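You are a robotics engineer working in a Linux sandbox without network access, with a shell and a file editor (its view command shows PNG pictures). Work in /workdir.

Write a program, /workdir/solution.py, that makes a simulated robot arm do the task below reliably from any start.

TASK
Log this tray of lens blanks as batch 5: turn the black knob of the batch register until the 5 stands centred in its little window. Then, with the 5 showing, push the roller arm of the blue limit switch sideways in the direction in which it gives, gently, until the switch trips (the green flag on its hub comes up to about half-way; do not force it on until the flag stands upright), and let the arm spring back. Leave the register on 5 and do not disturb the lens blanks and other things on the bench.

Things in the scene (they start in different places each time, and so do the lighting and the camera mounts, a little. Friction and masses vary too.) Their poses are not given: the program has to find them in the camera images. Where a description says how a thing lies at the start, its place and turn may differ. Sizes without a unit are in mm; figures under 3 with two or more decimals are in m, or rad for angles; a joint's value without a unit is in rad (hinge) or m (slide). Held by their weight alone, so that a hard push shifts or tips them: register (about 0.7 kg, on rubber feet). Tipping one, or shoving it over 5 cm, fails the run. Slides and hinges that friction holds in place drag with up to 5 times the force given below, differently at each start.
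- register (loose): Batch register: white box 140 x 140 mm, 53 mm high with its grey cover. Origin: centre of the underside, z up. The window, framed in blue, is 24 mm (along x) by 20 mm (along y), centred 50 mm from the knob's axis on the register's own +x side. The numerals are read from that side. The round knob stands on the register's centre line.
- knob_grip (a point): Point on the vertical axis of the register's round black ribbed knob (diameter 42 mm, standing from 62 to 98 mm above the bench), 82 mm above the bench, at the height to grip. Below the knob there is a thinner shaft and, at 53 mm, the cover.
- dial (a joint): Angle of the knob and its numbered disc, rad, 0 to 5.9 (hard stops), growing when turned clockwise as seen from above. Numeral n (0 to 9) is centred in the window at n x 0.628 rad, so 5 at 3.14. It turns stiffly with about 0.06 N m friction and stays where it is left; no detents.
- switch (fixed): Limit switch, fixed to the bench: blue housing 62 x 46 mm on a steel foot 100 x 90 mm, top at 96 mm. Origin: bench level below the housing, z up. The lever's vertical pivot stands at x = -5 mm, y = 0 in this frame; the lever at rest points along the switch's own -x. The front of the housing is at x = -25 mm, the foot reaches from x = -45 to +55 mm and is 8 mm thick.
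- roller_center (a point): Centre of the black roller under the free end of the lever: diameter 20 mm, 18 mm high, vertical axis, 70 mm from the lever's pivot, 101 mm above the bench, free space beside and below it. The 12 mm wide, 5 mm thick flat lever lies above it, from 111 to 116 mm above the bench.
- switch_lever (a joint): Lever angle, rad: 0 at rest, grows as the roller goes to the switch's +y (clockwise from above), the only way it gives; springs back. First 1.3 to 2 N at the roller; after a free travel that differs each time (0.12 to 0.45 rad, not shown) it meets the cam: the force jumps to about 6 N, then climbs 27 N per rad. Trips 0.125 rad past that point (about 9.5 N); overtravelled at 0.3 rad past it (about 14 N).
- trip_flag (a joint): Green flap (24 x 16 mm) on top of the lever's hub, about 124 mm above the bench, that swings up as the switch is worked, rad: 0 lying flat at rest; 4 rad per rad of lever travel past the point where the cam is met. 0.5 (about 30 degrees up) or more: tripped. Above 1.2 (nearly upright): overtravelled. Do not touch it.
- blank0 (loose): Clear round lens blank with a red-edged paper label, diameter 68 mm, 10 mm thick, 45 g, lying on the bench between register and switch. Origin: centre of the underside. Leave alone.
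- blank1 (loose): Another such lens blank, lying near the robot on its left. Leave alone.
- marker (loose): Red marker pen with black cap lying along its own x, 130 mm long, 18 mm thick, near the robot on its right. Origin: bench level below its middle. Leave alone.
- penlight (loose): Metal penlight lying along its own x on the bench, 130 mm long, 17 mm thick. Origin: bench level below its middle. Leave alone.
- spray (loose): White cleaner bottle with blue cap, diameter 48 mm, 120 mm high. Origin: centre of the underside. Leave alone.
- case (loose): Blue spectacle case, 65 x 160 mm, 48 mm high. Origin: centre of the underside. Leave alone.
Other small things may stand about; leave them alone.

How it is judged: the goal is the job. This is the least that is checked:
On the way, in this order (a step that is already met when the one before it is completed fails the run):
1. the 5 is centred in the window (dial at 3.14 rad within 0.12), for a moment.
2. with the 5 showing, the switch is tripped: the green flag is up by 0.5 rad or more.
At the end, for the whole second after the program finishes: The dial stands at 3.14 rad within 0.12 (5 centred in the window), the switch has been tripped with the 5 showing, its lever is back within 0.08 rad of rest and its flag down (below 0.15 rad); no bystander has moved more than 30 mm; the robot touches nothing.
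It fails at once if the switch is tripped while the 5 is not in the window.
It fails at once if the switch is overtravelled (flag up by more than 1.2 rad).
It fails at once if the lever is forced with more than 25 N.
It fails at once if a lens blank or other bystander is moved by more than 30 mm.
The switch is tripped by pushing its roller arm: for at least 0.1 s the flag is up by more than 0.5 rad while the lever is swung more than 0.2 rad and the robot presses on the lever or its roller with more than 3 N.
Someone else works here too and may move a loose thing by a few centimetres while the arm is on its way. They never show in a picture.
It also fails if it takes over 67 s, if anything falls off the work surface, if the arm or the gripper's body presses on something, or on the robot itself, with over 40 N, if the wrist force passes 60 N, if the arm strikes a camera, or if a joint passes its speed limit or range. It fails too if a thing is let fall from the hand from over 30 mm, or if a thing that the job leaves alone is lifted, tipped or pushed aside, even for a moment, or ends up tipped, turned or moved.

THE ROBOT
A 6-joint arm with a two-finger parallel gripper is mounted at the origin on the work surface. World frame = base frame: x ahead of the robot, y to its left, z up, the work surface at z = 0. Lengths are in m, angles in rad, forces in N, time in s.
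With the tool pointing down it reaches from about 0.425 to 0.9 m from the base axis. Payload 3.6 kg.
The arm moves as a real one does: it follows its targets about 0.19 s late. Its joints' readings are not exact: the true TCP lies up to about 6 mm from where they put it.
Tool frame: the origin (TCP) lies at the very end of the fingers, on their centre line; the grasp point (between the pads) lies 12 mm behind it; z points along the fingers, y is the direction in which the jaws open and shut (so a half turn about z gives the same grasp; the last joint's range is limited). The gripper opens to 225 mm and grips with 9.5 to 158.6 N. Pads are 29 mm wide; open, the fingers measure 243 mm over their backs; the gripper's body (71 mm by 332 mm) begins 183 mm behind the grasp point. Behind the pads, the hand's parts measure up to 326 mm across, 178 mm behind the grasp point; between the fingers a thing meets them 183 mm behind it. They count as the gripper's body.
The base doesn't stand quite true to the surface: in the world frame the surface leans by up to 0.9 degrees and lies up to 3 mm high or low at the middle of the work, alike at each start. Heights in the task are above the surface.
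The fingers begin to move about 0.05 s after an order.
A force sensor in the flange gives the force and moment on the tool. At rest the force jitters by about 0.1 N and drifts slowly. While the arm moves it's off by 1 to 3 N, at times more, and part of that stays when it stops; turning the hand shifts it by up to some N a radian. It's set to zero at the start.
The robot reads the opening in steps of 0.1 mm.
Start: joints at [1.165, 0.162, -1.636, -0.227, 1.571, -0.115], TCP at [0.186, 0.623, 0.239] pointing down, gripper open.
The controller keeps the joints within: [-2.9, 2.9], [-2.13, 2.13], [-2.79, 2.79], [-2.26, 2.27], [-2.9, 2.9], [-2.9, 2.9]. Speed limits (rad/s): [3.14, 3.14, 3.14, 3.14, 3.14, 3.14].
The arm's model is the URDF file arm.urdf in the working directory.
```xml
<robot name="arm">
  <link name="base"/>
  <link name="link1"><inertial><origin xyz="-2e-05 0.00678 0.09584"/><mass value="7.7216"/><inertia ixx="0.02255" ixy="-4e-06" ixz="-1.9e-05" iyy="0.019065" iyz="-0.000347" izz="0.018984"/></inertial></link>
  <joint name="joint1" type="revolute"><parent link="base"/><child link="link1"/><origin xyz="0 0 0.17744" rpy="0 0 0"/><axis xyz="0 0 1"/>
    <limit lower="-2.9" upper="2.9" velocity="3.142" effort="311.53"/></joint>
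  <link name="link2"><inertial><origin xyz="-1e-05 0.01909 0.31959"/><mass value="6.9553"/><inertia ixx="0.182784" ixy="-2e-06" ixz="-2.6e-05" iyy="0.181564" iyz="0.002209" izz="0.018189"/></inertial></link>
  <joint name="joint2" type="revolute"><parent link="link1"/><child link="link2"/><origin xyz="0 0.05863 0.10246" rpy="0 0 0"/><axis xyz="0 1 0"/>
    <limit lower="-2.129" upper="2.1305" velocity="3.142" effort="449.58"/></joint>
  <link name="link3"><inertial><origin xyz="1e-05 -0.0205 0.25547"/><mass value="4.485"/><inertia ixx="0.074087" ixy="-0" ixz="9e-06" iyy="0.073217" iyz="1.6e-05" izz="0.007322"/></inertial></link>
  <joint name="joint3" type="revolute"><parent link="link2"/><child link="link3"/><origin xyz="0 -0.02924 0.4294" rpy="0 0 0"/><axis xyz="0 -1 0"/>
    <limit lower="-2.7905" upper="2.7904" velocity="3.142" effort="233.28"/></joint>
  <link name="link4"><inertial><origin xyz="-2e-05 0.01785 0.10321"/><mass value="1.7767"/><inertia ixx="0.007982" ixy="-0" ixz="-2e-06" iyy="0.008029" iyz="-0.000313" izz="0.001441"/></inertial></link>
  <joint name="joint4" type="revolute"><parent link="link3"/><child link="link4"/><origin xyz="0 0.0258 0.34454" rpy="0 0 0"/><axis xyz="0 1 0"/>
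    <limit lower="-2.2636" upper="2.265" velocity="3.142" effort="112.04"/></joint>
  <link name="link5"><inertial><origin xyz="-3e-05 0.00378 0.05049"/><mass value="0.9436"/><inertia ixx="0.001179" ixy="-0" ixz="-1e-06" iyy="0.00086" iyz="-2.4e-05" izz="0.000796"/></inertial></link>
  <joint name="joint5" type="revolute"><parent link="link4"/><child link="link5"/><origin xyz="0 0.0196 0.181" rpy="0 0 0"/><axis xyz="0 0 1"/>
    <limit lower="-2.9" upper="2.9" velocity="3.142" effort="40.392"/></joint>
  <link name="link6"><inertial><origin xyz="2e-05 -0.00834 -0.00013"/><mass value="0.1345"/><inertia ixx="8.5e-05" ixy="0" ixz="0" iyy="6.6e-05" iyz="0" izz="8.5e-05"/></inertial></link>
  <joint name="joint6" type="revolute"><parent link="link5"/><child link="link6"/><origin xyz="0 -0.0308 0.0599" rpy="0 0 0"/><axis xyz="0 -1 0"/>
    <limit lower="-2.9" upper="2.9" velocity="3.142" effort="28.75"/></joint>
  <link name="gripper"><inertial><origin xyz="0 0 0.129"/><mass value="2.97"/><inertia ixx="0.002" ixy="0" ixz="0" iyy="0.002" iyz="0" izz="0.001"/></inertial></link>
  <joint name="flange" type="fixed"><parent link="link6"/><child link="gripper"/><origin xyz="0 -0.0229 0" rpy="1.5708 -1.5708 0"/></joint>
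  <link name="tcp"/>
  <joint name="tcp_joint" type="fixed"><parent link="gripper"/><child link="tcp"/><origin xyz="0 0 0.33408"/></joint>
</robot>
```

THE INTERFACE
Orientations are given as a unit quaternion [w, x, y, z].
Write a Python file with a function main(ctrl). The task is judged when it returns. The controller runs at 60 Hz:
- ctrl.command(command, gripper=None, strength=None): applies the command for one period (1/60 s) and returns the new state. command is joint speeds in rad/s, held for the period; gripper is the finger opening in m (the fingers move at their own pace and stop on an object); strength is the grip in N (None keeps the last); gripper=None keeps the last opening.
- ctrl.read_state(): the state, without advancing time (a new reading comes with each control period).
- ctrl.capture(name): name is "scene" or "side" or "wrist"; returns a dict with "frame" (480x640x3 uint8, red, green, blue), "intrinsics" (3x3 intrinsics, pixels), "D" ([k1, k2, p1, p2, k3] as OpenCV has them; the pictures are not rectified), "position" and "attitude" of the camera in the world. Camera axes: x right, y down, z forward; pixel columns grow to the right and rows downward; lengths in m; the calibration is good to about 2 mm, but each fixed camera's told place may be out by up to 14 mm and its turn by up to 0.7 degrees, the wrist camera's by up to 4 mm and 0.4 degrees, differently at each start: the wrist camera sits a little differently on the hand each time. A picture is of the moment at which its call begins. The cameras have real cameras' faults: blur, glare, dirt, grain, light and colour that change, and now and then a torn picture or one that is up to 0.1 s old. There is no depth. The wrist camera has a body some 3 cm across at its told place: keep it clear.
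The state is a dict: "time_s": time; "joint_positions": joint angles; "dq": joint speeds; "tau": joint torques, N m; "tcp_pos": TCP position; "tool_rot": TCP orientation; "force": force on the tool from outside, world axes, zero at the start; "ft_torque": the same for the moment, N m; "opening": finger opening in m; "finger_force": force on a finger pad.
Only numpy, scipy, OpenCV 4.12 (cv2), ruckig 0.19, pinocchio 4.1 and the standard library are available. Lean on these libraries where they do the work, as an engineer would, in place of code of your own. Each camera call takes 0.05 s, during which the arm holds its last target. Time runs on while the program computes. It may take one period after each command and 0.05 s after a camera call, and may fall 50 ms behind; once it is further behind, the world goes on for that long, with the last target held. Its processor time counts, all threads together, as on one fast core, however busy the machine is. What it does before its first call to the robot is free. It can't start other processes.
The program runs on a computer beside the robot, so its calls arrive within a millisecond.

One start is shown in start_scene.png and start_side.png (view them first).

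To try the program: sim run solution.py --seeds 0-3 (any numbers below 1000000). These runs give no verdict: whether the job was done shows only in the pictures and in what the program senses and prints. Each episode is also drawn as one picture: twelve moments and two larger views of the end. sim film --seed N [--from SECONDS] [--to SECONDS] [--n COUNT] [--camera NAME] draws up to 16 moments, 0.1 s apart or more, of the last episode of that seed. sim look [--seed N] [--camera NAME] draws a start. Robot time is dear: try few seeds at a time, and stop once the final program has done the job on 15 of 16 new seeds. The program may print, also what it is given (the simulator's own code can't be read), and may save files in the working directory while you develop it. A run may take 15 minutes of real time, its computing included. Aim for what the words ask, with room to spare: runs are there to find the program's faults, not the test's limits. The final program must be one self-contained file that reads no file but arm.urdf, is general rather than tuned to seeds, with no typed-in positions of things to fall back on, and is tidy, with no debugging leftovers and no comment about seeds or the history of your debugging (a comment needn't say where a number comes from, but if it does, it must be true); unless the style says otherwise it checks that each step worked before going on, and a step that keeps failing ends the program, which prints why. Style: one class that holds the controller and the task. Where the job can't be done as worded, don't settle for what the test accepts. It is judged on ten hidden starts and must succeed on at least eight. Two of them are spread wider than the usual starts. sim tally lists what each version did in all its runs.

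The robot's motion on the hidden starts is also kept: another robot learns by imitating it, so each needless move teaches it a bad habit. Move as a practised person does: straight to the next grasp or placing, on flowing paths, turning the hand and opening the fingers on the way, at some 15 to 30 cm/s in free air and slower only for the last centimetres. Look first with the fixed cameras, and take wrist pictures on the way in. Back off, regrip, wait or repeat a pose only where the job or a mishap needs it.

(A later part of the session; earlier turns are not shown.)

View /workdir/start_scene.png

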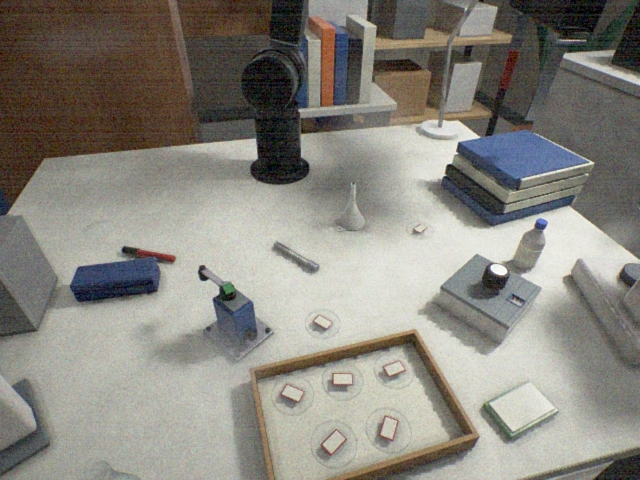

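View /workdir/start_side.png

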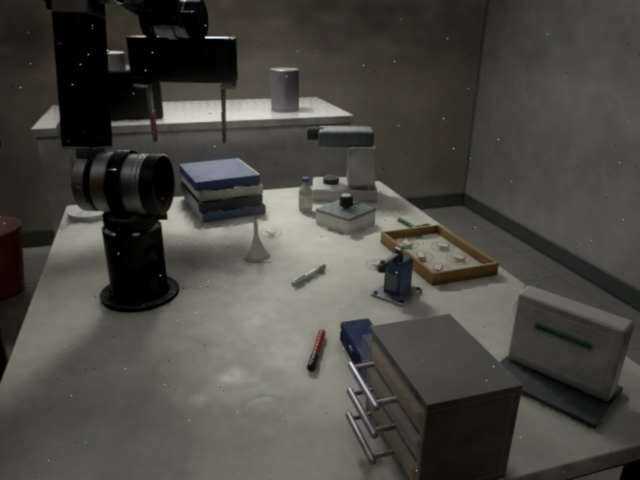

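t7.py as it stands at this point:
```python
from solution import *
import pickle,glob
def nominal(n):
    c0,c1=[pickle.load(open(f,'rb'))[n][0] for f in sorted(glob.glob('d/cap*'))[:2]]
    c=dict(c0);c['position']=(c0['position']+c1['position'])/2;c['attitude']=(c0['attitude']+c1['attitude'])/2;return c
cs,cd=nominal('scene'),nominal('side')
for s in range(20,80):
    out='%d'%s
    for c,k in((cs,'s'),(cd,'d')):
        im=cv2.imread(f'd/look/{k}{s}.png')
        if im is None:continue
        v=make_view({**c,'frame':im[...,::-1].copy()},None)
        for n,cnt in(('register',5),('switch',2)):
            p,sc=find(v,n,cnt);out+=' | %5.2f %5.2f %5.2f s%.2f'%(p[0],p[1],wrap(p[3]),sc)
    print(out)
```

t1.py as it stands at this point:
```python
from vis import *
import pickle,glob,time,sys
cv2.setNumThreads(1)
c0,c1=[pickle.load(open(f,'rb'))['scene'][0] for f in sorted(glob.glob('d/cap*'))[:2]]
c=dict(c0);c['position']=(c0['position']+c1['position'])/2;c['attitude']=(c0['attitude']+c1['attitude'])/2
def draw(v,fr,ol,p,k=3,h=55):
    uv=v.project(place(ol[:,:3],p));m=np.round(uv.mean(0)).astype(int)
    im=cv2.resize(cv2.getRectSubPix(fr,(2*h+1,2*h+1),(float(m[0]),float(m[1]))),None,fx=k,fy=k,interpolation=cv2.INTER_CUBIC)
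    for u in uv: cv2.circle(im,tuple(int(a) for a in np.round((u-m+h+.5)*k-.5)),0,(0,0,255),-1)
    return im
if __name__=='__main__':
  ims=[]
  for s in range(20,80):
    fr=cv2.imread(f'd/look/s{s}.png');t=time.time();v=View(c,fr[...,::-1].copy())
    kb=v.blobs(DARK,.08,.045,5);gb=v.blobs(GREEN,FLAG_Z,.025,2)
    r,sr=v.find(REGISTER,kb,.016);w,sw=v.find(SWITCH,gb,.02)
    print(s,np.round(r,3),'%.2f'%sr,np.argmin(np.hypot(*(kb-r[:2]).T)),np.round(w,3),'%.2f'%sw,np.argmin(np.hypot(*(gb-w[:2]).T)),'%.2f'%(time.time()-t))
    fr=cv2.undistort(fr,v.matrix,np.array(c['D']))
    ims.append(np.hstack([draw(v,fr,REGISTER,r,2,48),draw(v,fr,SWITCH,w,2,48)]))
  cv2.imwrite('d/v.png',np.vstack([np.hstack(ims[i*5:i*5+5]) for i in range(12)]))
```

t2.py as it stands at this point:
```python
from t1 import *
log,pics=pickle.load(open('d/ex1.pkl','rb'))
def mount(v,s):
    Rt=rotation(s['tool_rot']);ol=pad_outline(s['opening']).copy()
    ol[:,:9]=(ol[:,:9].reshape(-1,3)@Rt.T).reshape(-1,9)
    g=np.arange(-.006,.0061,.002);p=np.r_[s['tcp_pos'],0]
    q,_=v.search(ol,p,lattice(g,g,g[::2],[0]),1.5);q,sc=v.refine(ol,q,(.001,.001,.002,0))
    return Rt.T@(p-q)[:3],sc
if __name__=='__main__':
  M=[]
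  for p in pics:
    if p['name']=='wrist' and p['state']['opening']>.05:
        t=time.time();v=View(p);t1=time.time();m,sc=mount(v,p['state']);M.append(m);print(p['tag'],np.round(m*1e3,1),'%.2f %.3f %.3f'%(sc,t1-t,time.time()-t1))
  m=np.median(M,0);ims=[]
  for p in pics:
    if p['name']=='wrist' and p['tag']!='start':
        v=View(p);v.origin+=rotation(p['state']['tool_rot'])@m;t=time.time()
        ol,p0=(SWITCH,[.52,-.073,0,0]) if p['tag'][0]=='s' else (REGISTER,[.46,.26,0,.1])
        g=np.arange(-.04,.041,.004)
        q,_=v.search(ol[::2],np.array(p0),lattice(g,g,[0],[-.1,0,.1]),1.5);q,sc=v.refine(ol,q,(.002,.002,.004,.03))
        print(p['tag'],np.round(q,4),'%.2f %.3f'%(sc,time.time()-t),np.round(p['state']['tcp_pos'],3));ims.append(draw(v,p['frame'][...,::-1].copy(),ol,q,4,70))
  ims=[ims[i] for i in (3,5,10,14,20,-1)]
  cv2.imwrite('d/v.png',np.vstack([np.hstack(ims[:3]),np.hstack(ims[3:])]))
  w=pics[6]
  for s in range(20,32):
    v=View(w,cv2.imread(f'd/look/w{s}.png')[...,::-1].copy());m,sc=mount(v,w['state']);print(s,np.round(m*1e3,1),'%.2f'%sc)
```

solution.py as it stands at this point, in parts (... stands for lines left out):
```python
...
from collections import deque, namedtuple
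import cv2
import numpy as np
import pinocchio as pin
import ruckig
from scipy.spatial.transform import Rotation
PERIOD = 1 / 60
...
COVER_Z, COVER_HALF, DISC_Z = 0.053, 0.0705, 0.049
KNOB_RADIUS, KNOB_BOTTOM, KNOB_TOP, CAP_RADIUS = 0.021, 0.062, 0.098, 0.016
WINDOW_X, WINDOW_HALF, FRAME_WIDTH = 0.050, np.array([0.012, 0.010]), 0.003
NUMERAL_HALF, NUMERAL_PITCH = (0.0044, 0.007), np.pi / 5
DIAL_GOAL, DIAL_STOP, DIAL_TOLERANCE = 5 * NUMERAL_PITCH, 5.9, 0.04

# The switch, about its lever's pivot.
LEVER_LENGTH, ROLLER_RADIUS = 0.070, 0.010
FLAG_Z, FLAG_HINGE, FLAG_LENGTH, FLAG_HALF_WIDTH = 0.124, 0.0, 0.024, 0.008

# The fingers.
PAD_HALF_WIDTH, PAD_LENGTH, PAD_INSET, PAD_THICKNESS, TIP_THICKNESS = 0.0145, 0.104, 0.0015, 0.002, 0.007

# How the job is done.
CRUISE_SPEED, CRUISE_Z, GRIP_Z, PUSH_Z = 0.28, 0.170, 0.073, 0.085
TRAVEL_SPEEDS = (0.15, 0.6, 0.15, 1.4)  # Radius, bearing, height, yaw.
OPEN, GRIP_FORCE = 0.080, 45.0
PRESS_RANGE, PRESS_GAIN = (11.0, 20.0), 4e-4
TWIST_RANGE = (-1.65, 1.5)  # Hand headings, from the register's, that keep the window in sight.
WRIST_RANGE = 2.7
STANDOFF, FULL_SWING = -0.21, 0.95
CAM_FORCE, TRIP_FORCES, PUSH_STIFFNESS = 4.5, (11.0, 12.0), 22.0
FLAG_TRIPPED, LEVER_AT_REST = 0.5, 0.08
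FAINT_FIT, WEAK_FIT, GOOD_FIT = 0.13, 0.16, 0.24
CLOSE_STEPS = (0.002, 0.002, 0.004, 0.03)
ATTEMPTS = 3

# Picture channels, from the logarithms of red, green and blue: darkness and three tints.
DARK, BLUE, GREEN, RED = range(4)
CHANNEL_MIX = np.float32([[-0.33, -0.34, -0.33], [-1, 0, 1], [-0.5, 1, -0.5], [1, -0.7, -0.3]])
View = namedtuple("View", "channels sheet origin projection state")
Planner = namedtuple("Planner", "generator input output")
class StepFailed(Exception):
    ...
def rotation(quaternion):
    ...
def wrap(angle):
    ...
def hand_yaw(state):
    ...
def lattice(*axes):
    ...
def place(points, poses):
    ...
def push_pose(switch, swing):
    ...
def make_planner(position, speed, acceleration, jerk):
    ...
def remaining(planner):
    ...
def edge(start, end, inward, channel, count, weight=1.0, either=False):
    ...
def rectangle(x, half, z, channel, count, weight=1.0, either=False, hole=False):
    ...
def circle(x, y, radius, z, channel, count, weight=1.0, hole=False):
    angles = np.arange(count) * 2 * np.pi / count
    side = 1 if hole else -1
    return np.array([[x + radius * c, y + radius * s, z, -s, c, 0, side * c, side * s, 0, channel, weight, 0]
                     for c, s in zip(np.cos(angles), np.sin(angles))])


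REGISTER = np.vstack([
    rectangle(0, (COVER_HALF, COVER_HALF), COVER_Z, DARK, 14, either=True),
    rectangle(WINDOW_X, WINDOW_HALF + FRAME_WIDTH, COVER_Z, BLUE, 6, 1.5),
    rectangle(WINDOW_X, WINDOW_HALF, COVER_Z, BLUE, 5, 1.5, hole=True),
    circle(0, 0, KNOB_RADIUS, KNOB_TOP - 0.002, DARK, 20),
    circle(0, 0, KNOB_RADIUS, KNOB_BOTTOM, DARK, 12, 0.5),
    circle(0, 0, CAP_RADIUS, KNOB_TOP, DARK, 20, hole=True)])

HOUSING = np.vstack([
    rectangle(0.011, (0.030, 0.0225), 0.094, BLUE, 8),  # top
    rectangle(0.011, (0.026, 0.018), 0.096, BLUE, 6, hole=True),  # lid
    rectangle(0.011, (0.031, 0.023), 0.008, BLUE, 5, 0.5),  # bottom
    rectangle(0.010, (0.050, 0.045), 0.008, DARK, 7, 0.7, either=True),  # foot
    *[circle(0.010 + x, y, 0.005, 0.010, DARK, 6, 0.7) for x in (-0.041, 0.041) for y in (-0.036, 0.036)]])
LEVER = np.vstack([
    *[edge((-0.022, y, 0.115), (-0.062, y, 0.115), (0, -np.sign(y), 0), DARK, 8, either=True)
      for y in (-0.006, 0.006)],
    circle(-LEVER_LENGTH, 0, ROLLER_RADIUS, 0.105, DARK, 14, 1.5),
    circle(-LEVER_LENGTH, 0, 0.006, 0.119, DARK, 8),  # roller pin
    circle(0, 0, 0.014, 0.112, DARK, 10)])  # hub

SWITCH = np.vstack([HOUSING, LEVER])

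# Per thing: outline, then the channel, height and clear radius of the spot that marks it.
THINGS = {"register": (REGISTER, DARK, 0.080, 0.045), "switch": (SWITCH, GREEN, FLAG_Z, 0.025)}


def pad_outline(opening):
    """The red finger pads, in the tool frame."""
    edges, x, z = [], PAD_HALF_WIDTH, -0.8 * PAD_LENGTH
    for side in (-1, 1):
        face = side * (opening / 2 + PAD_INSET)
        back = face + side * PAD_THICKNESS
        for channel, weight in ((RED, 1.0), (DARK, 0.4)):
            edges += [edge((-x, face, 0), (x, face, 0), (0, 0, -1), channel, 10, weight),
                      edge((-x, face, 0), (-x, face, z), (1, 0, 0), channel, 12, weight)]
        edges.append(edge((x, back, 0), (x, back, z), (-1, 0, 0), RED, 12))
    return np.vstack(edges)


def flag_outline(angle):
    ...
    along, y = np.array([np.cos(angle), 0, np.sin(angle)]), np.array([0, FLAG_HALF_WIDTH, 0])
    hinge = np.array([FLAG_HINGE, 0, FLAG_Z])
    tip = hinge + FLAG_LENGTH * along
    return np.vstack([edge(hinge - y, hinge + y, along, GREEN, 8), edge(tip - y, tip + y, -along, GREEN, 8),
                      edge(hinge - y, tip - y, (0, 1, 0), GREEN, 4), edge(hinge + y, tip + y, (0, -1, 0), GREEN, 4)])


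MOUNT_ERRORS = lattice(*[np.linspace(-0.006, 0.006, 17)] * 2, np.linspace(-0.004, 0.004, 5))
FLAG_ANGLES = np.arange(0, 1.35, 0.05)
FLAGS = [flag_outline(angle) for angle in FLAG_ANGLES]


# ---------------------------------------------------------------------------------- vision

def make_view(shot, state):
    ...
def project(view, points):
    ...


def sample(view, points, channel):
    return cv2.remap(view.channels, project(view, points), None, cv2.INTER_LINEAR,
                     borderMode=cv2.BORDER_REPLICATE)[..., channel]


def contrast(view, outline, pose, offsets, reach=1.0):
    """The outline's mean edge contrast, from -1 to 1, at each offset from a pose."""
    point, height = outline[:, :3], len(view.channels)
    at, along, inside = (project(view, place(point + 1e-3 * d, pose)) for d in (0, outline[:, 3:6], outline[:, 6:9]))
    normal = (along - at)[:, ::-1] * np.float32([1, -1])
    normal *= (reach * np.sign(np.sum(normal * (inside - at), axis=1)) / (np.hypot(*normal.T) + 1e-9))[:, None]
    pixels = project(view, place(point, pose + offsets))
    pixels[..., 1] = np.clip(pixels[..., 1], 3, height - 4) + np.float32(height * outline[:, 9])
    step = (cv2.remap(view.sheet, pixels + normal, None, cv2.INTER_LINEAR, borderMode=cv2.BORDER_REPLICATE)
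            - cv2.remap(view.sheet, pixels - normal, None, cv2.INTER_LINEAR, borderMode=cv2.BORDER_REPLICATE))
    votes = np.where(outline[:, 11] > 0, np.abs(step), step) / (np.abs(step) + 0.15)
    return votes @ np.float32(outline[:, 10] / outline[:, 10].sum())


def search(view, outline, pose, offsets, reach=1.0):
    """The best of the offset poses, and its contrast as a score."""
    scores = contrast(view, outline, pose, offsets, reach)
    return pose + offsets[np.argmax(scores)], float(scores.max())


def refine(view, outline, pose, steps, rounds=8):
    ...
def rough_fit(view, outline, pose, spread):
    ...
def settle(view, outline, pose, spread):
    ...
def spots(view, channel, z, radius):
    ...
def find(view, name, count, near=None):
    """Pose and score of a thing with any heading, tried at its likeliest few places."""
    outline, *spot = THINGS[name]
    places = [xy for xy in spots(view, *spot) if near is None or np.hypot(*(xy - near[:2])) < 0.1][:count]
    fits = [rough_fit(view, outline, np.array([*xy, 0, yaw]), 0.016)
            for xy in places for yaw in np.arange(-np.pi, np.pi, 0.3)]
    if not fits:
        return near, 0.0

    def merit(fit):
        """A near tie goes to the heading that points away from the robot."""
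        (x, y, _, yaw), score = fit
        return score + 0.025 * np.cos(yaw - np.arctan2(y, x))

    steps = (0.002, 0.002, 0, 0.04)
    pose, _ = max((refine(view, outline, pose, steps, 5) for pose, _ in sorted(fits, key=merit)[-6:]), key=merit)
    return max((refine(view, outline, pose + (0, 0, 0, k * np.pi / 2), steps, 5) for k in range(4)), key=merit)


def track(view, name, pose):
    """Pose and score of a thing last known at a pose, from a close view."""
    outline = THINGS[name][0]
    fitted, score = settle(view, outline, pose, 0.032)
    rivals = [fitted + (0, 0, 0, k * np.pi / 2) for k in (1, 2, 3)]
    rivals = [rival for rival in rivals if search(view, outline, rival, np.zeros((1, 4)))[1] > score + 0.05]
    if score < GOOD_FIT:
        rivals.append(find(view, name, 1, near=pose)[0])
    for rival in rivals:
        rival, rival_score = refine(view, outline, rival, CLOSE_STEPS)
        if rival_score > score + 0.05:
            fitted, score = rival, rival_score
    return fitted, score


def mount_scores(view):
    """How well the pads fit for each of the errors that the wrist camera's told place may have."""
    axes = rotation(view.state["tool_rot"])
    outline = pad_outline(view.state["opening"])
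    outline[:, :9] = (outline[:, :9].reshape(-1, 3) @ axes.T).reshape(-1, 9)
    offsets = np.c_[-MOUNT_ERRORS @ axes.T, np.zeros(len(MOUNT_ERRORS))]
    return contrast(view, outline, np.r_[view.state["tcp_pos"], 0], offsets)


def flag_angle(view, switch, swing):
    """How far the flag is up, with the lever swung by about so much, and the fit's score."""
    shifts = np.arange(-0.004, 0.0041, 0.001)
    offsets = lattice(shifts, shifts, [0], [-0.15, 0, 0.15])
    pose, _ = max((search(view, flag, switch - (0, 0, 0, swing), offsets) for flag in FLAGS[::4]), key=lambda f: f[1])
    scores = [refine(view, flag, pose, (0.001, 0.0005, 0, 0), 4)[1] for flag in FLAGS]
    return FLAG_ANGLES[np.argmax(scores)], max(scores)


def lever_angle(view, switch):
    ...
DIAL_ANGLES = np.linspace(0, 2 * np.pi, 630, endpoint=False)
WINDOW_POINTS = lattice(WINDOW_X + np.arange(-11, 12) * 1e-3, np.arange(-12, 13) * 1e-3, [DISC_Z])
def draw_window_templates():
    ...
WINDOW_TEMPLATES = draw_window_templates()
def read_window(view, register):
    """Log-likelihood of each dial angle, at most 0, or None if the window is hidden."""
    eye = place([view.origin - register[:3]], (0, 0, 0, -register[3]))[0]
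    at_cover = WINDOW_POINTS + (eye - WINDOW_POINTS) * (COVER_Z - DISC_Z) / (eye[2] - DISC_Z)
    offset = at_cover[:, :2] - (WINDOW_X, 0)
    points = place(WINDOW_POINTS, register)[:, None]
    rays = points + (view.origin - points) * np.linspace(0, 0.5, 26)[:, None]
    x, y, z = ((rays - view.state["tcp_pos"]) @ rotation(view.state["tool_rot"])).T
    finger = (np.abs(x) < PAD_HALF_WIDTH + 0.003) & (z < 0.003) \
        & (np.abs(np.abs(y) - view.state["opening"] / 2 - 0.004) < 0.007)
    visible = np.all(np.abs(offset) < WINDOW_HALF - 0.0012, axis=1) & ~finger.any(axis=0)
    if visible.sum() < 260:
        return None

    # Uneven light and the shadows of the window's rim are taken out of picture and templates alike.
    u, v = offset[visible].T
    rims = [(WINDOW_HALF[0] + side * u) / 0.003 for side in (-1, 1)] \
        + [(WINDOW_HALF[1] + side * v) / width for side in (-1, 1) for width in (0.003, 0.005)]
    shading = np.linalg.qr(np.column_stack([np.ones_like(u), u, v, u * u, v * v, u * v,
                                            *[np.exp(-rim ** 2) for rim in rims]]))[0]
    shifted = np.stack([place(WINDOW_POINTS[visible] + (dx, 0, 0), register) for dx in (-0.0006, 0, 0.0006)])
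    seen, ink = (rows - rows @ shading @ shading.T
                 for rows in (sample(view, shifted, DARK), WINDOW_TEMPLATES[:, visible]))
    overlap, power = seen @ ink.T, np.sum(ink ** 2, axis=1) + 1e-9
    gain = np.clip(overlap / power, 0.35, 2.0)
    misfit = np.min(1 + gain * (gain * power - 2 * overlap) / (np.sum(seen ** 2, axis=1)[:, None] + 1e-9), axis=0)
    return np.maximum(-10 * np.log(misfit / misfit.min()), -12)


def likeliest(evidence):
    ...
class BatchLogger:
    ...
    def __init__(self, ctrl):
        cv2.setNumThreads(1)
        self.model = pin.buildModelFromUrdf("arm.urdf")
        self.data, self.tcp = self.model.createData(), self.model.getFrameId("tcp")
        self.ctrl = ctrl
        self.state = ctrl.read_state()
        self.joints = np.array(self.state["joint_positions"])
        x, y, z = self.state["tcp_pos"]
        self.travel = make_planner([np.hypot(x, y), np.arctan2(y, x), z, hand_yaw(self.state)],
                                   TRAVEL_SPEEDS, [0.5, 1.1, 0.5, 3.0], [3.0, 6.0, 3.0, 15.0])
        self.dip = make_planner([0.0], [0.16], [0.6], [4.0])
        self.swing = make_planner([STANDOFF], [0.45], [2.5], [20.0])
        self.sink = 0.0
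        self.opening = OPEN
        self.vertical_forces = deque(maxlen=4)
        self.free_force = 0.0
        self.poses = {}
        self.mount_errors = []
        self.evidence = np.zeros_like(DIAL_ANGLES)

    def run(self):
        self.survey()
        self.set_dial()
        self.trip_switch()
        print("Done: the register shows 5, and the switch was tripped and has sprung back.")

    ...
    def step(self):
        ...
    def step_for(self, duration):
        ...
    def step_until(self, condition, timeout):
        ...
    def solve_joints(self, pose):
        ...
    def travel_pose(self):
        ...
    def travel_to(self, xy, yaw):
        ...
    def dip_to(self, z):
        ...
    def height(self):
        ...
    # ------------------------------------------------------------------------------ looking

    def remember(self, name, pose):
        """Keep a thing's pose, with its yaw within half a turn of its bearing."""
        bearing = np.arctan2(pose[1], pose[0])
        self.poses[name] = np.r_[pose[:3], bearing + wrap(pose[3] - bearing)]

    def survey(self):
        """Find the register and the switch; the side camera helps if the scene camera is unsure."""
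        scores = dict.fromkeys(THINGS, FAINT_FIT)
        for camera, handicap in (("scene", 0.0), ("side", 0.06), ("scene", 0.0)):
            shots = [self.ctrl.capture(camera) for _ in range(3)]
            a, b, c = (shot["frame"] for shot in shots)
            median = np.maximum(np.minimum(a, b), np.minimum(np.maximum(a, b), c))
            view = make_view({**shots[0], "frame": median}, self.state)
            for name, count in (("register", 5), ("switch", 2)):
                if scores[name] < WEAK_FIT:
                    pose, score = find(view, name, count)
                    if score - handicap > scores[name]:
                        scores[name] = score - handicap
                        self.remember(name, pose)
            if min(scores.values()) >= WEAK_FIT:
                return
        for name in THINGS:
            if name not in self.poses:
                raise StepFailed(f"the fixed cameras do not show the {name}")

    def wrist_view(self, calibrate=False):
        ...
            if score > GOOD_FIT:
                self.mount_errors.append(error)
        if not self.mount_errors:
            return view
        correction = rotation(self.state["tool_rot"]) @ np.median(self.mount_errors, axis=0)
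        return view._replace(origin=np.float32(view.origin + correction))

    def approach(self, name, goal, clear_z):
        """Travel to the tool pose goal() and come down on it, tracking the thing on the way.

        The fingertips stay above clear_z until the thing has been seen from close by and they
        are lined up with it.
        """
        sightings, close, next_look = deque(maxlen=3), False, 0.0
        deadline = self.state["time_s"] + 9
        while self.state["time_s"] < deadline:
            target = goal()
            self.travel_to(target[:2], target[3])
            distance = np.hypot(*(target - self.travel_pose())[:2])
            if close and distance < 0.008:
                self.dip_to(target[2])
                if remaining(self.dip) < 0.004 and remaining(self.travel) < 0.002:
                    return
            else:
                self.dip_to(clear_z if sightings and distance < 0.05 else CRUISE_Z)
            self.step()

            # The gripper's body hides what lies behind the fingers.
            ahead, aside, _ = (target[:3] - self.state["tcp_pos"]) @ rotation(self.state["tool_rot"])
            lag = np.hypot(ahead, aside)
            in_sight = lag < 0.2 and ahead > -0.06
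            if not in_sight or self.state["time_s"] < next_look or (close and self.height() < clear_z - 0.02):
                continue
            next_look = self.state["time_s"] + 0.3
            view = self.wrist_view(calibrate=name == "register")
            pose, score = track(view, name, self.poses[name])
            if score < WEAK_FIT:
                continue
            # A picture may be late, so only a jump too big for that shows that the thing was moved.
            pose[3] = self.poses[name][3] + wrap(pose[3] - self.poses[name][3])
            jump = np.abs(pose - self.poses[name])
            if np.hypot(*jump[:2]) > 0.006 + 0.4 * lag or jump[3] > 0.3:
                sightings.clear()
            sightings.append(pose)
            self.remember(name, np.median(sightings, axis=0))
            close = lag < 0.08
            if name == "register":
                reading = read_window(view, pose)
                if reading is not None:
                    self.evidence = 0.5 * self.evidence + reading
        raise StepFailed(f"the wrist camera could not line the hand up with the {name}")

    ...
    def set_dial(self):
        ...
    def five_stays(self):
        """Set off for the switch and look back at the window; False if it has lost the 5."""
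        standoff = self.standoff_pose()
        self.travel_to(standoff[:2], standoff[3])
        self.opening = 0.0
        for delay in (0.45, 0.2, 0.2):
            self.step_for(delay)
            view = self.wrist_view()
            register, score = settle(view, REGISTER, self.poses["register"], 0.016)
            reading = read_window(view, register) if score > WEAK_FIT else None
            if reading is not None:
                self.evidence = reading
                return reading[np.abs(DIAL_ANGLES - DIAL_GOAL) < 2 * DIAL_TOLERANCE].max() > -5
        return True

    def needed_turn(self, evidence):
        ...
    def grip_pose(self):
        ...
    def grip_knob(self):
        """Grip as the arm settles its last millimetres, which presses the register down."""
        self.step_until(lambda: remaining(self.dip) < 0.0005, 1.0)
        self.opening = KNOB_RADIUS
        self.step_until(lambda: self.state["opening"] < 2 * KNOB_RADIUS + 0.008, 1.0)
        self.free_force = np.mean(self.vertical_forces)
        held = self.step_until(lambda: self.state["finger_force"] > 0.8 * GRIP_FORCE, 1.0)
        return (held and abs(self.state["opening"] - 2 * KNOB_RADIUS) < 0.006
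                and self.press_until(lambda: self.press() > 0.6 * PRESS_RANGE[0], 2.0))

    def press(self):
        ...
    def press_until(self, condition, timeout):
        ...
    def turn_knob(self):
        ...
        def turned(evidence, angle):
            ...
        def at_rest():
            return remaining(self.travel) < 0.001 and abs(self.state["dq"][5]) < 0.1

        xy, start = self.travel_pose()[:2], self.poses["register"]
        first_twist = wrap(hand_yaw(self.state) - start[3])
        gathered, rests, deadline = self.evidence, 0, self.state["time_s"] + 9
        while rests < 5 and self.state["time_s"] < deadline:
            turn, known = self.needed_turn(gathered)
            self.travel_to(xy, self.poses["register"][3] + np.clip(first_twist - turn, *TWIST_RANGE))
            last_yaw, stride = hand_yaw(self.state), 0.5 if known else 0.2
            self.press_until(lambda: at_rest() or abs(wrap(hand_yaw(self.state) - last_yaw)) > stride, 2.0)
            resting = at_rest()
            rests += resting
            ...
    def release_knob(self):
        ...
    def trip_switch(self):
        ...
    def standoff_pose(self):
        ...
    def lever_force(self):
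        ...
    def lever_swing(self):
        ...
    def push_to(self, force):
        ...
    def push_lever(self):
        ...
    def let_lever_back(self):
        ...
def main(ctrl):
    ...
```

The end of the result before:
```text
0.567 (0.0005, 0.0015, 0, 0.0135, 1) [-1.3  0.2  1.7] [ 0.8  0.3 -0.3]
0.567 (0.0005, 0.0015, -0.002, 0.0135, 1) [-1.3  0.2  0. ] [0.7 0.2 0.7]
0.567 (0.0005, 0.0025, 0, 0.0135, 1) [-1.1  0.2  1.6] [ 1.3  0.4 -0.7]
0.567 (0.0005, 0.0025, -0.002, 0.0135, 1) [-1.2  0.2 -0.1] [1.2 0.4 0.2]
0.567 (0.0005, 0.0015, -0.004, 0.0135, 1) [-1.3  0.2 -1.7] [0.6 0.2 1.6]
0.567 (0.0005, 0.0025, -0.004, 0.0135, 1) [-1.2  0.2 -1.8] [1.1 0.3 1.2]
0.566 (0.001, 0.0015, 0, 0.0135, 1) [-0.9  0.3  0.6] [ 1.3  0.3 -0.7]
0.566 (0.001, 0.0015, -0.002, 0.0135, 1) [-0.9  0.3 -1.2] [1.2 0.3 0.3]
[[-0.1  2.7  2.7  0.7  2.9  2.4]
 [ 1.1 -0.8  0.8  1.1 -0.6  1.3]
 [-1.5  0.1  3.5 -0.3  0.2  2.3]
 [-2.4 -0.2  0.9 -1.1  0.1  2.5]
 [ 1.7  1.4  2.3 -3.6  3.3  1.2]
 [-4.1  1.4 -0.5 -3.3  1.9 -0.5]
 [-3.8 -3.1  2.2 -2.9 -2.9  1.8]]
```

```bash
cd /workdir; python3 - <<'E'
s=open('solution.py').read()
def rep(a,b):
    global s
    assert s.count(a)==1,a
    s=s.replace(a,b)
rep('''def contrast(view, outline, pose, offsets, reach=1.0):
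    """The outline's mean edge contrast, from -1 to 1, at each offset from a pose."""''','''def search(view, outline, pose, offsets, reach=1.0):
    """The best of the offset poses, and its score: the outline's mean edge contrast, -1 to 1."""''')
rep('''    return votes @ np.float32(outline[:, 10] / outline[:, 10].sum())


def search(view, outline, pose, offsets, reach=1.0):
    """The best of the offset poses, and its contrast as a score."""
    scores = contrast(view, outline, pose, offsets, reach)
''','''    scores = votes @ np.float32(outline[:, 10] / outline[:, 10].sum())
''')
rep('''MOUNT_ERRORS = lattice(*[np.linspace(-0.006, 0.006, 17)] * 2, np.linspace(-0.004, 0.004, 5))\n''','')
a=s.index("def mount_scores");b=s.index("def flag_angle")
s=s[:a]+'''def mount_error(view):
    """How far the wrist camera sits from its told place, in the tool frame, and the fit's score."""
    axes, told = rotation(view.state["tool_rot"]), np.r_[view.state["tcp_pos"], 0]
    outline = pad_outline(view.state["opening"])
    outline[:, :9] = (outline[:, :9].reshape(-1, 3) @ axes.T).reshape(-1, 9)
    shifts = np.linspace(-0.006, 0.006, 9)
    seen, _ = search(view, outline, told, lattice(shifts, shifts, shifts[2:-1:2], [0]))
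    seen, score = refine(view, outline, seen, (0.0007, 0.0007, 0.001, 0))
    return axes.T @ (told - seen)[:3], score


'''+s[b:]
rep('''# The fingers.
PAD_HALF_WIDTH, PAD_LENGTH, PAD_INSET, PAD_THICKNESS, TIP_THICKNESS = 0.0145, 0.104, 0.0015, 0.002, 0.007
''','''# The fingers, and their red pads as the wrist camera sees them.
FINGER_HALF_WIDTH, TIP_THICKNESS = 0.0145, 0.007
PAD_SIDES, PAD_LENGTH, PAD_INSET, PAD_THICKNESS = (-0.0132, 0.0158), 0.083, 0.0015, 0.002
''')
rep("np.abs(x) < PAD_HALF_WIDTH","np.abs(x) < FINGER_HALF_WIDTH")
rep("edges, x, z = [], PAD_HALF_WIDTH, -0.8 * PAD_LENGTH","edges, (far, near), z = [], PAD_SIDES, -PAD_LENGTH")
rep("edge((-x, face, 0), (x, face, 0)","edge((far, face, 0), (near, face, 0)")
rep("edge((-x, face, 0), (-x, face, z)","edge((far, face, 0), (far, face, z)")
rep("edge((x, back, 0), (x, back, z)","edge((near, back, 0), (near, back, z)")
rep('''REGISTER = np.vstack([
''','''KNOB = np.vstack([
    circle(0, 0, KNOB_RADIUS, KNOB_TOP - 0.002, DARK, 20),
    circle(0, 0, KNOB_RADIUS, KNOB_BOTTOM, DARK, 12, 0.5),
    circle(0, 0, CAP_RADIUS, KNOB_TOP, DARK, 20, hole=True)])

REGISTER = np.vstack([
''')
rep('''hole=True),
    circle(0, 0, KNOB_RADIUS, KNOB_TOP - 0.002, DARK, 20),
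    circle(0, 0, KNOB_RADIUS, KNOB_BOTTOM, DARK, 12, 0.5),
    circle(0, 0, CAP_RADIUS, KNOB_TOP, DARK, 20, hole=True)])
''','''hole=True),
    KNOB])
''')
rep('''# Per thing: outline, then the channel, height and clear radius of the spot that marks it.
THINGS = {"register": (REGISTER, DARK, 0.080, 0.045), "switch": (SWITCH, GREEN, FLAG_Z, 0.025)}
''','''THINGS = {"register": REGISTER, "switch": SWITCH}
''')
a=s.index("def find(");b=s.index("    if not fits:")
s=s[:a]+'''def likely_places(view, name, near):
    """Where the switch's flag or the register's knob seems to be; best first."""
    marks = spots(view, GREEN, FLAG_Z, 0.025) if name == "switch" else spots(view, DARK, KNOB_TOP - 0.02, 0.045)
    marks = [xy for xy in marks if near is None or np.hypot(*(xy - near[:2])) < 0.11][:12]
    if name == "switch":
        return marks
    shifts = np.arange(-0.039, 0.04, 0.003)
    knobs = [search(view, KNOB, np.array([*xy, 0, 0]), lattice(shifts, shifts, [0], [0]), 1.5) for xy in marks]
    return [pose[:2] for pose, _ in sorted(knobs, key=lambda fit: -fit[1])]


def find(view, name, count, near=None):
    """Pose and score of a thing with any heading, tried at its likeliest few places."""
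    outline = THINGS[name]
    fits = [rough_fit(view, outline, np.array([*xy, 0, yaw]), 0.016)
            for xy in likely_places(view, name, near)[:count] for yaw in np.arange(-np.pi, np.pi, 0.3)]
'''+s[b:]
rep("outline = THINGS[name][0]","outline = THINGS[name]")
rep("self.mount_errors = []","self.mount_error = np.zeros(3)")
rep('''        self.survey()
''','''        self.calibrate_wrist()
        self.survey()
''')
a=s.index("    def survey(self)");b=s.index("    def approach")
s=s[:a]+'''    def still_view(self, camera):
        """The median of three pictures, which takes out grain and a torn one."""
        shots = [self.ctrl.capture(camera) for _ in range(3)]
        a, b, c = (shot["frame"] for shot in shots)
        median = np.maximum(np.minimum(a, b), np.minimum(np.maximum(a, b), c))
        return make_view({**shots[0], "frame": median}, self.state)

    def wrist_view(self):
        self.state = self.ctrl.read_state()
        view = make_view(self.ctrl.capture("wrist"), self.state)
        return view._replace(origin=np.float32(view.origin + rotation(self.state["tool_rot"]) @ self.mount_error))

    def calibrate_wrist(self):
        """Correct the wrist camera's told place from the open pads, if they show well enough."""
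        error, score = mount_error(self.still_view("wrist"))
        if score > GOOD_FIT:
            self.mount_error = error

    def survey(self):
        """Find the register and the switch; the side camera helps if the scene camera is unsure."""
        scores = dict.fromkeys(THINGS, FAINT_FIT)
        for camera, count, handicap in (("scene", 3, 0.0), ("scene", 12, 0.0), ("side", 3, 0.06)):
            view = self.still_view(camera)
            for name in THINGS:
                if scores[name] < SURE_FIT:
                    pose, score = find(view, name, count)
                    if score - handicap > scores[name]:
                        scores[name] = score - handicap
                        self.remember(name, pose)
            if min(scores.values()) >= SURE_FIT:
                return
        for name in THINGS:
            if name not in self.poses:
                raise StepFailed(f"the fixed cameras do not show the {name}")

'''+s[b:]
rep('self.wrist_view(calibrate=name == "register")','self.wrist_view()')
rep("FAINT_FIT, WEAK_FIT, GOOD_FIT = 0.13, 0.16, 0.24","FAINT_FIT, WEAK_FIT, SURE_FIT = 0.13, 0.16, 0.2")
s=s.replace("GOOD_FIT","SURE_FIT")
rep("PRESS_RANGE, PRESS_GAIN = (11.0, 20.0), 4e-4","PRESS_RANGE, PRESS_GAIN = (13.0, 20.0), 4e-4")
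rep("remaining(self.dip) < 0.0005","remaining(self.dip) < 0.001")
open('solution.py','w').write(s)
E
cat > t7.py <<'E'
from solution import *
import pickle,glob,os
c0,c1=[pickle.load(open(f,'rb'))['scene'][0] for f in sorted(glob.glob('d/cap*'))[:2]]
c=dict(c0);c['position']=(c0['position']+c1['position'])/2;c['attitude']=(c0['attitude']+c1['attitude'])/2
def one(tag,v):
    out=tag
    for n in THINGS:
        p,sc=find(v,n,3);r=np.argmin([np.hypot(*(x-p[:2])) for x in likely_places(v,n,None)]);out+=' |%5.2f %5.2f %5.2f s%.2f r%d'%(p[0],p[1],wrap(p[3]),sc,r)
    return out
L=[one('%d'%s,make_view({**c,'frame':cv2.imread(f'd/look/s{s}.png')[...,::-1].copy()},None)) for s in range(20,120) if os.path.exists(f'd/look/s{s}.png')]
L+=[one(f[6:11],make_view([p for p in pickle.load(open(f,'rb'))[1] if p['name']=='scene'][0],None)) for f in glob.glob('d/run_*')]
for i in range(0,len(L),2):print('     '.join(L[i:i+2]))
w0=pickle.load(open(glob.glob('d/cap0*')[0],'rb'));st=w0['state'];w0=w0['wrist'][0]
for s in [0,1,2,3,4]+list(range(20,32)):
    m,sc=mount_error(make_view({**w0,'frame':cv2.imread(f'd/look/w{s}.png')[...,::-1].copy()},st));print(s,np.round(m*1e3,1),'%.2f'%sc,end='; ')
E
for s in $(seq 80 119); do f=$(sim look --seed $s --camera scene | awk '{print $2}'); mv $f d/look/s$s.png; done; OMP_NUM_THREADS=1 python3 t7.py
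```

```text
20 | 0.53 -0.36 -0.34 s0.28 r0 | 0.63  0.14  0.41 s0.31 r0     21 | 0.43  0.25  0.26 s0.27 r0 | 0.66 -0.20 -0.25 s0.33 r0
22 | 0.56 -0.25  0.18 s0.31 r0 | 0.53  0.24  0.67 s0.32 r0     23 | 0.68  0.19 -0.77 s0.38 r0 | 0.58 -0.20 -0.50 s0.34 r0
24 | 0.50 -0.10  0.35 s0.38 r0 | 0.50  0.15 -0.79 s0.35 r0     25 | 0.45  0.06  0.02 s0.30 r0 | 0.48 -0.30  0.11 s0.31 r0
26 | 0.58  0.15  0.06 s0.36 r0 | 0.61 -0.21 -0.46 s0.26 r0     27 | 0.53 -0.24 -0.76 s0.34 r0 | 0.68  0.28 -0.18 s0.28 r0
28 | 0.62  0.36  0.17 s0.33 r0 | 0.66 -0.13  0.59 s0.33 r0     29 | 0.55  0.20 -0.48 s0.28 r0 | 0.48 -0.31 -0.75 s0.21 r0
30 | 0.54  0.10  0.05 s0.36 r0 | 0.59 -0.18 -0.66 s0.31 r0     31 | 0.49 -0.26  0.07 s0.26 r0 | 0.55  0.11 -0.30 s0.34 r0
32 | 0.56 -0.04  0.03 s0.43 r0 | 0.60  0.19  0.50 s0.31 r0     33 | 0.66 -0.28 -0.09 s0.29 r0 | 0.61  0.21  0.01 s0.27 r0
34 | 0.46  0.24  0.23 s0.29 r0 | 0.53 -0.26  0.62 s0.26 r0     35 | 0.51  0.33 -0.23 s0.30 r0 | 0.55 -0.24 -0.61 s0.24 r0
36 | 0.54  0.18  0.00 s0.34 r0 | 0.59 -0.16  0.29 s0.39 r0     37 | 0.57 -0.16  0.30 s0.33 r0 | 0.52  0.29 -0.26 s0.23 r0
38 | 0.62  0.09 -0.33 s0.37 r0 | 0.51 -0.31 -0.42 s0.23 r0     39 | 0.52 -0.07  0.25 s0.34 r0 | 0.53  0.24 -0.33 s0.30 r0
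40 | 0.59 -0.24 -0.86 s0.40 r0 | 0.57  0.20 -0.53 s0.29 r0     41 | 0.62  0.31  0.74 s0.36 r0 | 0.62 -0.21  0.18 s0.45 r0
42 | 0.48  0.09  0.19 s0.30 r0 | 0.47 -0.10  0.03 s0.38 r0     43 | 0.57  0.18  0.08 s0.27 r0 | 0.61 -0.16  0.08 s0.35 r0
44 | 0.53  0.22  0.35 s0.25 r0 | 0.52 -0.10 -0.21 s0.35 r0     45 | 0.50  0.24  0.72 s0.31 r0 | 0.62 -0.09  0.38 s0.29 r0
46 | 0.54  0.19 -0.18 s0.36 r0 | 0.58 -0.26  0.18 s0.40 r0     47 | 0.48  0.30 -0.16 s0.30 r0 | 0.53 -0.13  0.43 s0.29 r0
48 | 0.49  0.20  0.48 s0.33 r0 | 0.46 -0.17 -0.07 s0.34 r0     49 | 0.47  0.33  0.04 s0.32 r0 | 0.58 -0.15  0.51 s0.30 r0
50 | 0.71  0.16  0.09 s0.41 r0 | 0.53 -0.11  0.05 s0.39 r0     51 | 0.49 -0.15  0.13 s0.34 r0 | 0.49  0.21  0.04 s0.33 r0
52 | 0.57 -0.17 -0.50 s0.35 r0 | 0.58  0.18 -0.86 s0.32 r0     53 | 0.60 -0.16  0.58 s0.37 r0 | 0.52  0.29  0.59 s0.33 r0
54 | 0.49 -0.13  0.56 s0.25 r0 | 0.43  0.17 -0.34 s0.27 r0     55 | 0.54 -0.24 -0.37 s0.34 r0 | 0.53  0.16  0.41 s0.29 r1
56 | 0.56  0.09 -0.24 s0.28 r0 | 0.52 -0.23 -0.26 s0.22 r0     57 | 0.63  0.26 -0.05 s0.27 r0 | 0.46 -0.27  0.11 s0.35 r0
58 | 0.66 -0.15  0.05 s0.31 r0 | 0.47  0.38  0.24 s0.34 r0     59 | 0.46 -0.29 -0.45 s0.32 r0 | 0.59  0.30  0.52 s0.35 r0
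60 | 0.63 -0.23  0.36 s0.31 r0 | 0.54  0.03 -0.08 s0.34 r0     61 | 0.52 -0.08  0.62 s0.36 r0 | 0.50  0.36  0.31 s0.31 r0
62 | 0.50 -0.23 -0.64 s0.37 r0 | 0.60  0.31  0.32 s0.35 r0     63 | 0.54 -0.30 -0.49 s0.38 r0 | 0.49  0.28  0.16 s0.34 r0
64 | 0.54 -0.26 -0.42 s0.34 r0 | 0.57  0.18  0.26 s0.28 r0     65 | 0.49 -0.25 -0.10 s0.34 r0 | 0.40  0.26 -0.26 s0.29 r0
66 | 0.60 -0.28 -0.31 s0.39 r0 | 0.50  0.13  0.04 s0.30 r0     67 | 0.58 -0.13  0.17 s0.34 r0 | 0.51  0.15 -0.44 s0.28 r0
68 | 0.59  0.32  0.03 s0.35 r0 | 0.55 -0.27 -0.13 s0.28 r0     69 | 0.51  0.17  0.52 s0.31 r0 | 0.55 -0.18  0.09 s0.35 r0
70 | 0.59  0.29  0.76 s0.34 r0 | 0.53 -0.24 -0.84 s0.32 r0     71 | 0.58  0.15 -0.44 s0.38 r0 | 0.65 -0.24  0.08 s0.38 r0
72 | 0.53 -0.22 -0.29 s0.39 r0 | 0.66  0.22 -0.71 s0.35 r0     73 | 0.54 -0.13  0.25 s0.37 r0 | 0.52  0.14 -0.33 s0.25 r0
74 | 0.48 -0.08 -0.05 s0.34 r0 | 0.57  0.29  0.72 s0.37 r0     75 | 0.52  0.06 -0.22 s0.32 r0 | 0.52 -0.17  0.81 s0.27 r0
76 | 0.58  0.30  0.29 s0.33 r0 | 0.56 -0.15  0.91 s0.28 r0     77 | 0.55 -0.12  0.23 s0.33 r0 | 0.49  0.20 -0.70 s0.27 r0
78 | 0.48 -0.22  0.05 s0.31 r0 | 0.65  0.19 -0.26 s0.34 r0     79 | 0.64 -0.25 -0.69 s0.40 r0 | 0.59  0.16 -0.40 s0.37 r0
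80 | 0.51 -0.19  0.22 s0.38 r0 | 0.58  0.06  0.22 s0.35 r0     81 | 0.64 -0.24 -0.28 s0.18 r0 | 0.62  0.10 -0.20 s0.31 r0
82 | 0.52 -0.24 -1.26 s0.24 r0 | 0.55  0.22  0.04 s0.30 r0     83 | 0.47  0.09  0.04 s0.26 r0 | 0.45 -0.26 -0.21 s0.26 r0
84 | 0.66  0.24  0.43 s0.37 r0 | 0.65 -0.27 -0.14 s0.30 r0     85 | 0.59 -0.23 -0.21 s0.39 r0 | 0.57  0.29  0.32 s0.34 r0
86 | 0.59  0.20 -0.07 s0.26 r0 | 0.53 -0.15 -0.32 s0.29 r0     87 | 0.45 -0.19  0.01 s0.38 r0 | 0.59  0.19 -0.38 s0.30 r0
88 | 0.51 -0.24 -0.21 s0.36 r0 | 0.49  0.22  0.20 s0.29 r0     89 | 0.58 -0.07  0.12 s0.36 r0 | 0.53  0.32  0.13 s0.27 r0
90 | 0.56  0.33 -0.09 s0.32 r0 | 0.56 -0.35 -1.47 s0.24 r0     91 | 0.57  0.29  0.15 s0.27 r0 | 0.51 -0.13  0.02 s0.37 r0
92 | 0.53 -0.27 -0.32 s0.37 r0 | 0.50  0.13 -0.97 s0.34 r0     93 | 0.47 -0.22 -0.31 s0.37 r0 | 0.63  0.09 -0.44 s0.37 r0
94 | 0.52 -0.27 -0.33 s0.28 r0 | 0.54  0.34  0.81 s0.33 r0     95 | 0.48 -0.25 -0.10 s0.24 r0 | 0.66  0.11  0.17 s0.28 r0
96 | 0.59  0.31  0.25 s0.30 r0 | 0.57 -0.11  0.09 s0.40 r0     97 | 0.54  0.19  0.32 s0.28 r0 | 0.63 -0.18 -0.09 s0.36 r0
98 | 0.52 -0.31 -0.24 s0.36 r0 | 0.56  0.16 -0.52 s0.35 r0     99 | 0.57 -0.14  0.58 s0.37 r0 | 0.60  0.28  0.05 s0.24 r0
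100 | 0.62  0.22 -0.58 s0.25 r0 | 0.53 -0.09  0.63 s0.26 r0     101 | 0.59 -0.14  0.44 s0.29 r0 | 0.57  0.22 -0.36 s0.31 r0
102 | 0.61  0.16 -0.42 s0.31 r0 | 0.50 -0.31 -0.12 s0.31 r0     103 | 0.65 -0.23  0.20 s0.35 r0 | 0.56  0.26 -0.07 s0.29 r0
104 | 0.47  0.24 -0.07 s0.37 r0 | 0.50 -0.15 -0.11 s0.35 r0     105 | 0.51  0.21  0.12 s0.33 r0 | 0.59 -0.21  0.26 s0.33 r0
106 | 0.63 -0.30  0.20 s0.44 r0 | 0.47  0.13 -0.34 s0.36 r0     107 | 0.49  0.25  0.36 s0.30 r0 | 0.50 -0.25  0.34 s0.27 r0
108 | 0.59  0.13 -0.67 s0.43 r0 | 0.57 -0.22  0.65 s0.33 r0     109 | 0.50 -0.23 -0.56 s0.31 r0 | 0.50  0.14 -0.07 s0.32 r0
110 | 0.63 -0.24  0.27 s0.39 r0 | 0.64  0.32  0.30 s0.33 r0     111 | 0.61  0.14  0.28 s0.40 r0 | 0.52 -0.30  0.46 s0.23 r0
112 | 0.52  0.32 -0.48 s0.31 r0 | 0.54 -0.19 -0.35 s0.31 r0     113 | 0.49  0.11 -0.02 s0.25 r0 | 0.62 -0.17 -0.18 s0.22 r0
114 | 0.59 -0.17  0.49 s0.36 r0 | 0.51  0.24  0.40 s0.27 r0     115 | 0.63 -0.21  0.64 s0.32 r0 | 0.54  0.24  0.32 s0.30 r0
116 | 0.48  0.33  0.36 s0.28 r0 | 0.50 -0.14  0.13 s0.35 r0     117 | 0.60  0.17  0.30 s0.36 r0 | 0.54 -0.19 -0.28 s0.36 r0
118 | 0.45 -0.24 -0.65 s0.33 r0 | 0.64  0.17  0.62 s0.32 r0     119 | 0.65  0.28 -0.50 s0.37 r0 | 0.54 -0.33 -0.81 s0.25 r0
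10770 | 0.64 -0.30  0.52 s0.38 r0 | 0.61  0.31 -0.22 s0.26 r0     10894 | 0.53 -0.21 -0.26 s0.38 r0 | 0.57  0.12 -0.16 s0.37 r0
10875 | 0.56  0.11 -0.67 s0.38 r0 | 0.61 -0.23 -0.15 s0.33 r0     10917 | 0.57  0.10 -0.27 s0.27 r0 | 0.52 -0.23 -0.31 s0.23 r0
10861 | 0.48  0.15 -0.51 s0.34 r0 | 0.63 -0.16  0.15 s0.27 r0     10813 | 0.58  0.14  0.06 s0.38 r0 | 0.61 -0.22 -0.47 s0.28 r0
10682 | 0.59  0.38  0.18 s0.35 r0 | 0.64 -0.10  0.61 s0.31 r0     10774 | 0.46 -0.28  0.09 s0.28 r0 | 0.54  0.09 -0.32 s0.37 r0
0 [ 2.5 -0.3  1.9] 0.57; 1 [1.9 2.9 0.4] 0.53; 2 [ 2.8 -0.6 -1.4] 0.62; 3 [0.1 0.1 2.5] 0.74; 4 [-0.3 -0.  -1.9] 0.70; 20 [0.7 0.2 2.6] 0.71; 21 [-0.9 -0.8  0.7] 0.75; 22 [ 1.3 -1.1 -1.1] 0.73; 23 [ 1.7 -0.6  3.4] 0.68; 24 [-3.4  3.2 -0.9] 0.70; 25 [1.8 2.8 0.1] 0.71; 26 [3.7 1.5 0.2] 0.46; 27 [-0.1 -3.3 -1.9] 0.67; 28 [-1.9  1.7 -2.6] 0.54; 29 [ 2.4 -0.7  2.5] 0.70; 30 [ 1.8  0.4 -0.7] 0.73; 31 [-1.8 -3.   0. ] 0.56;
```

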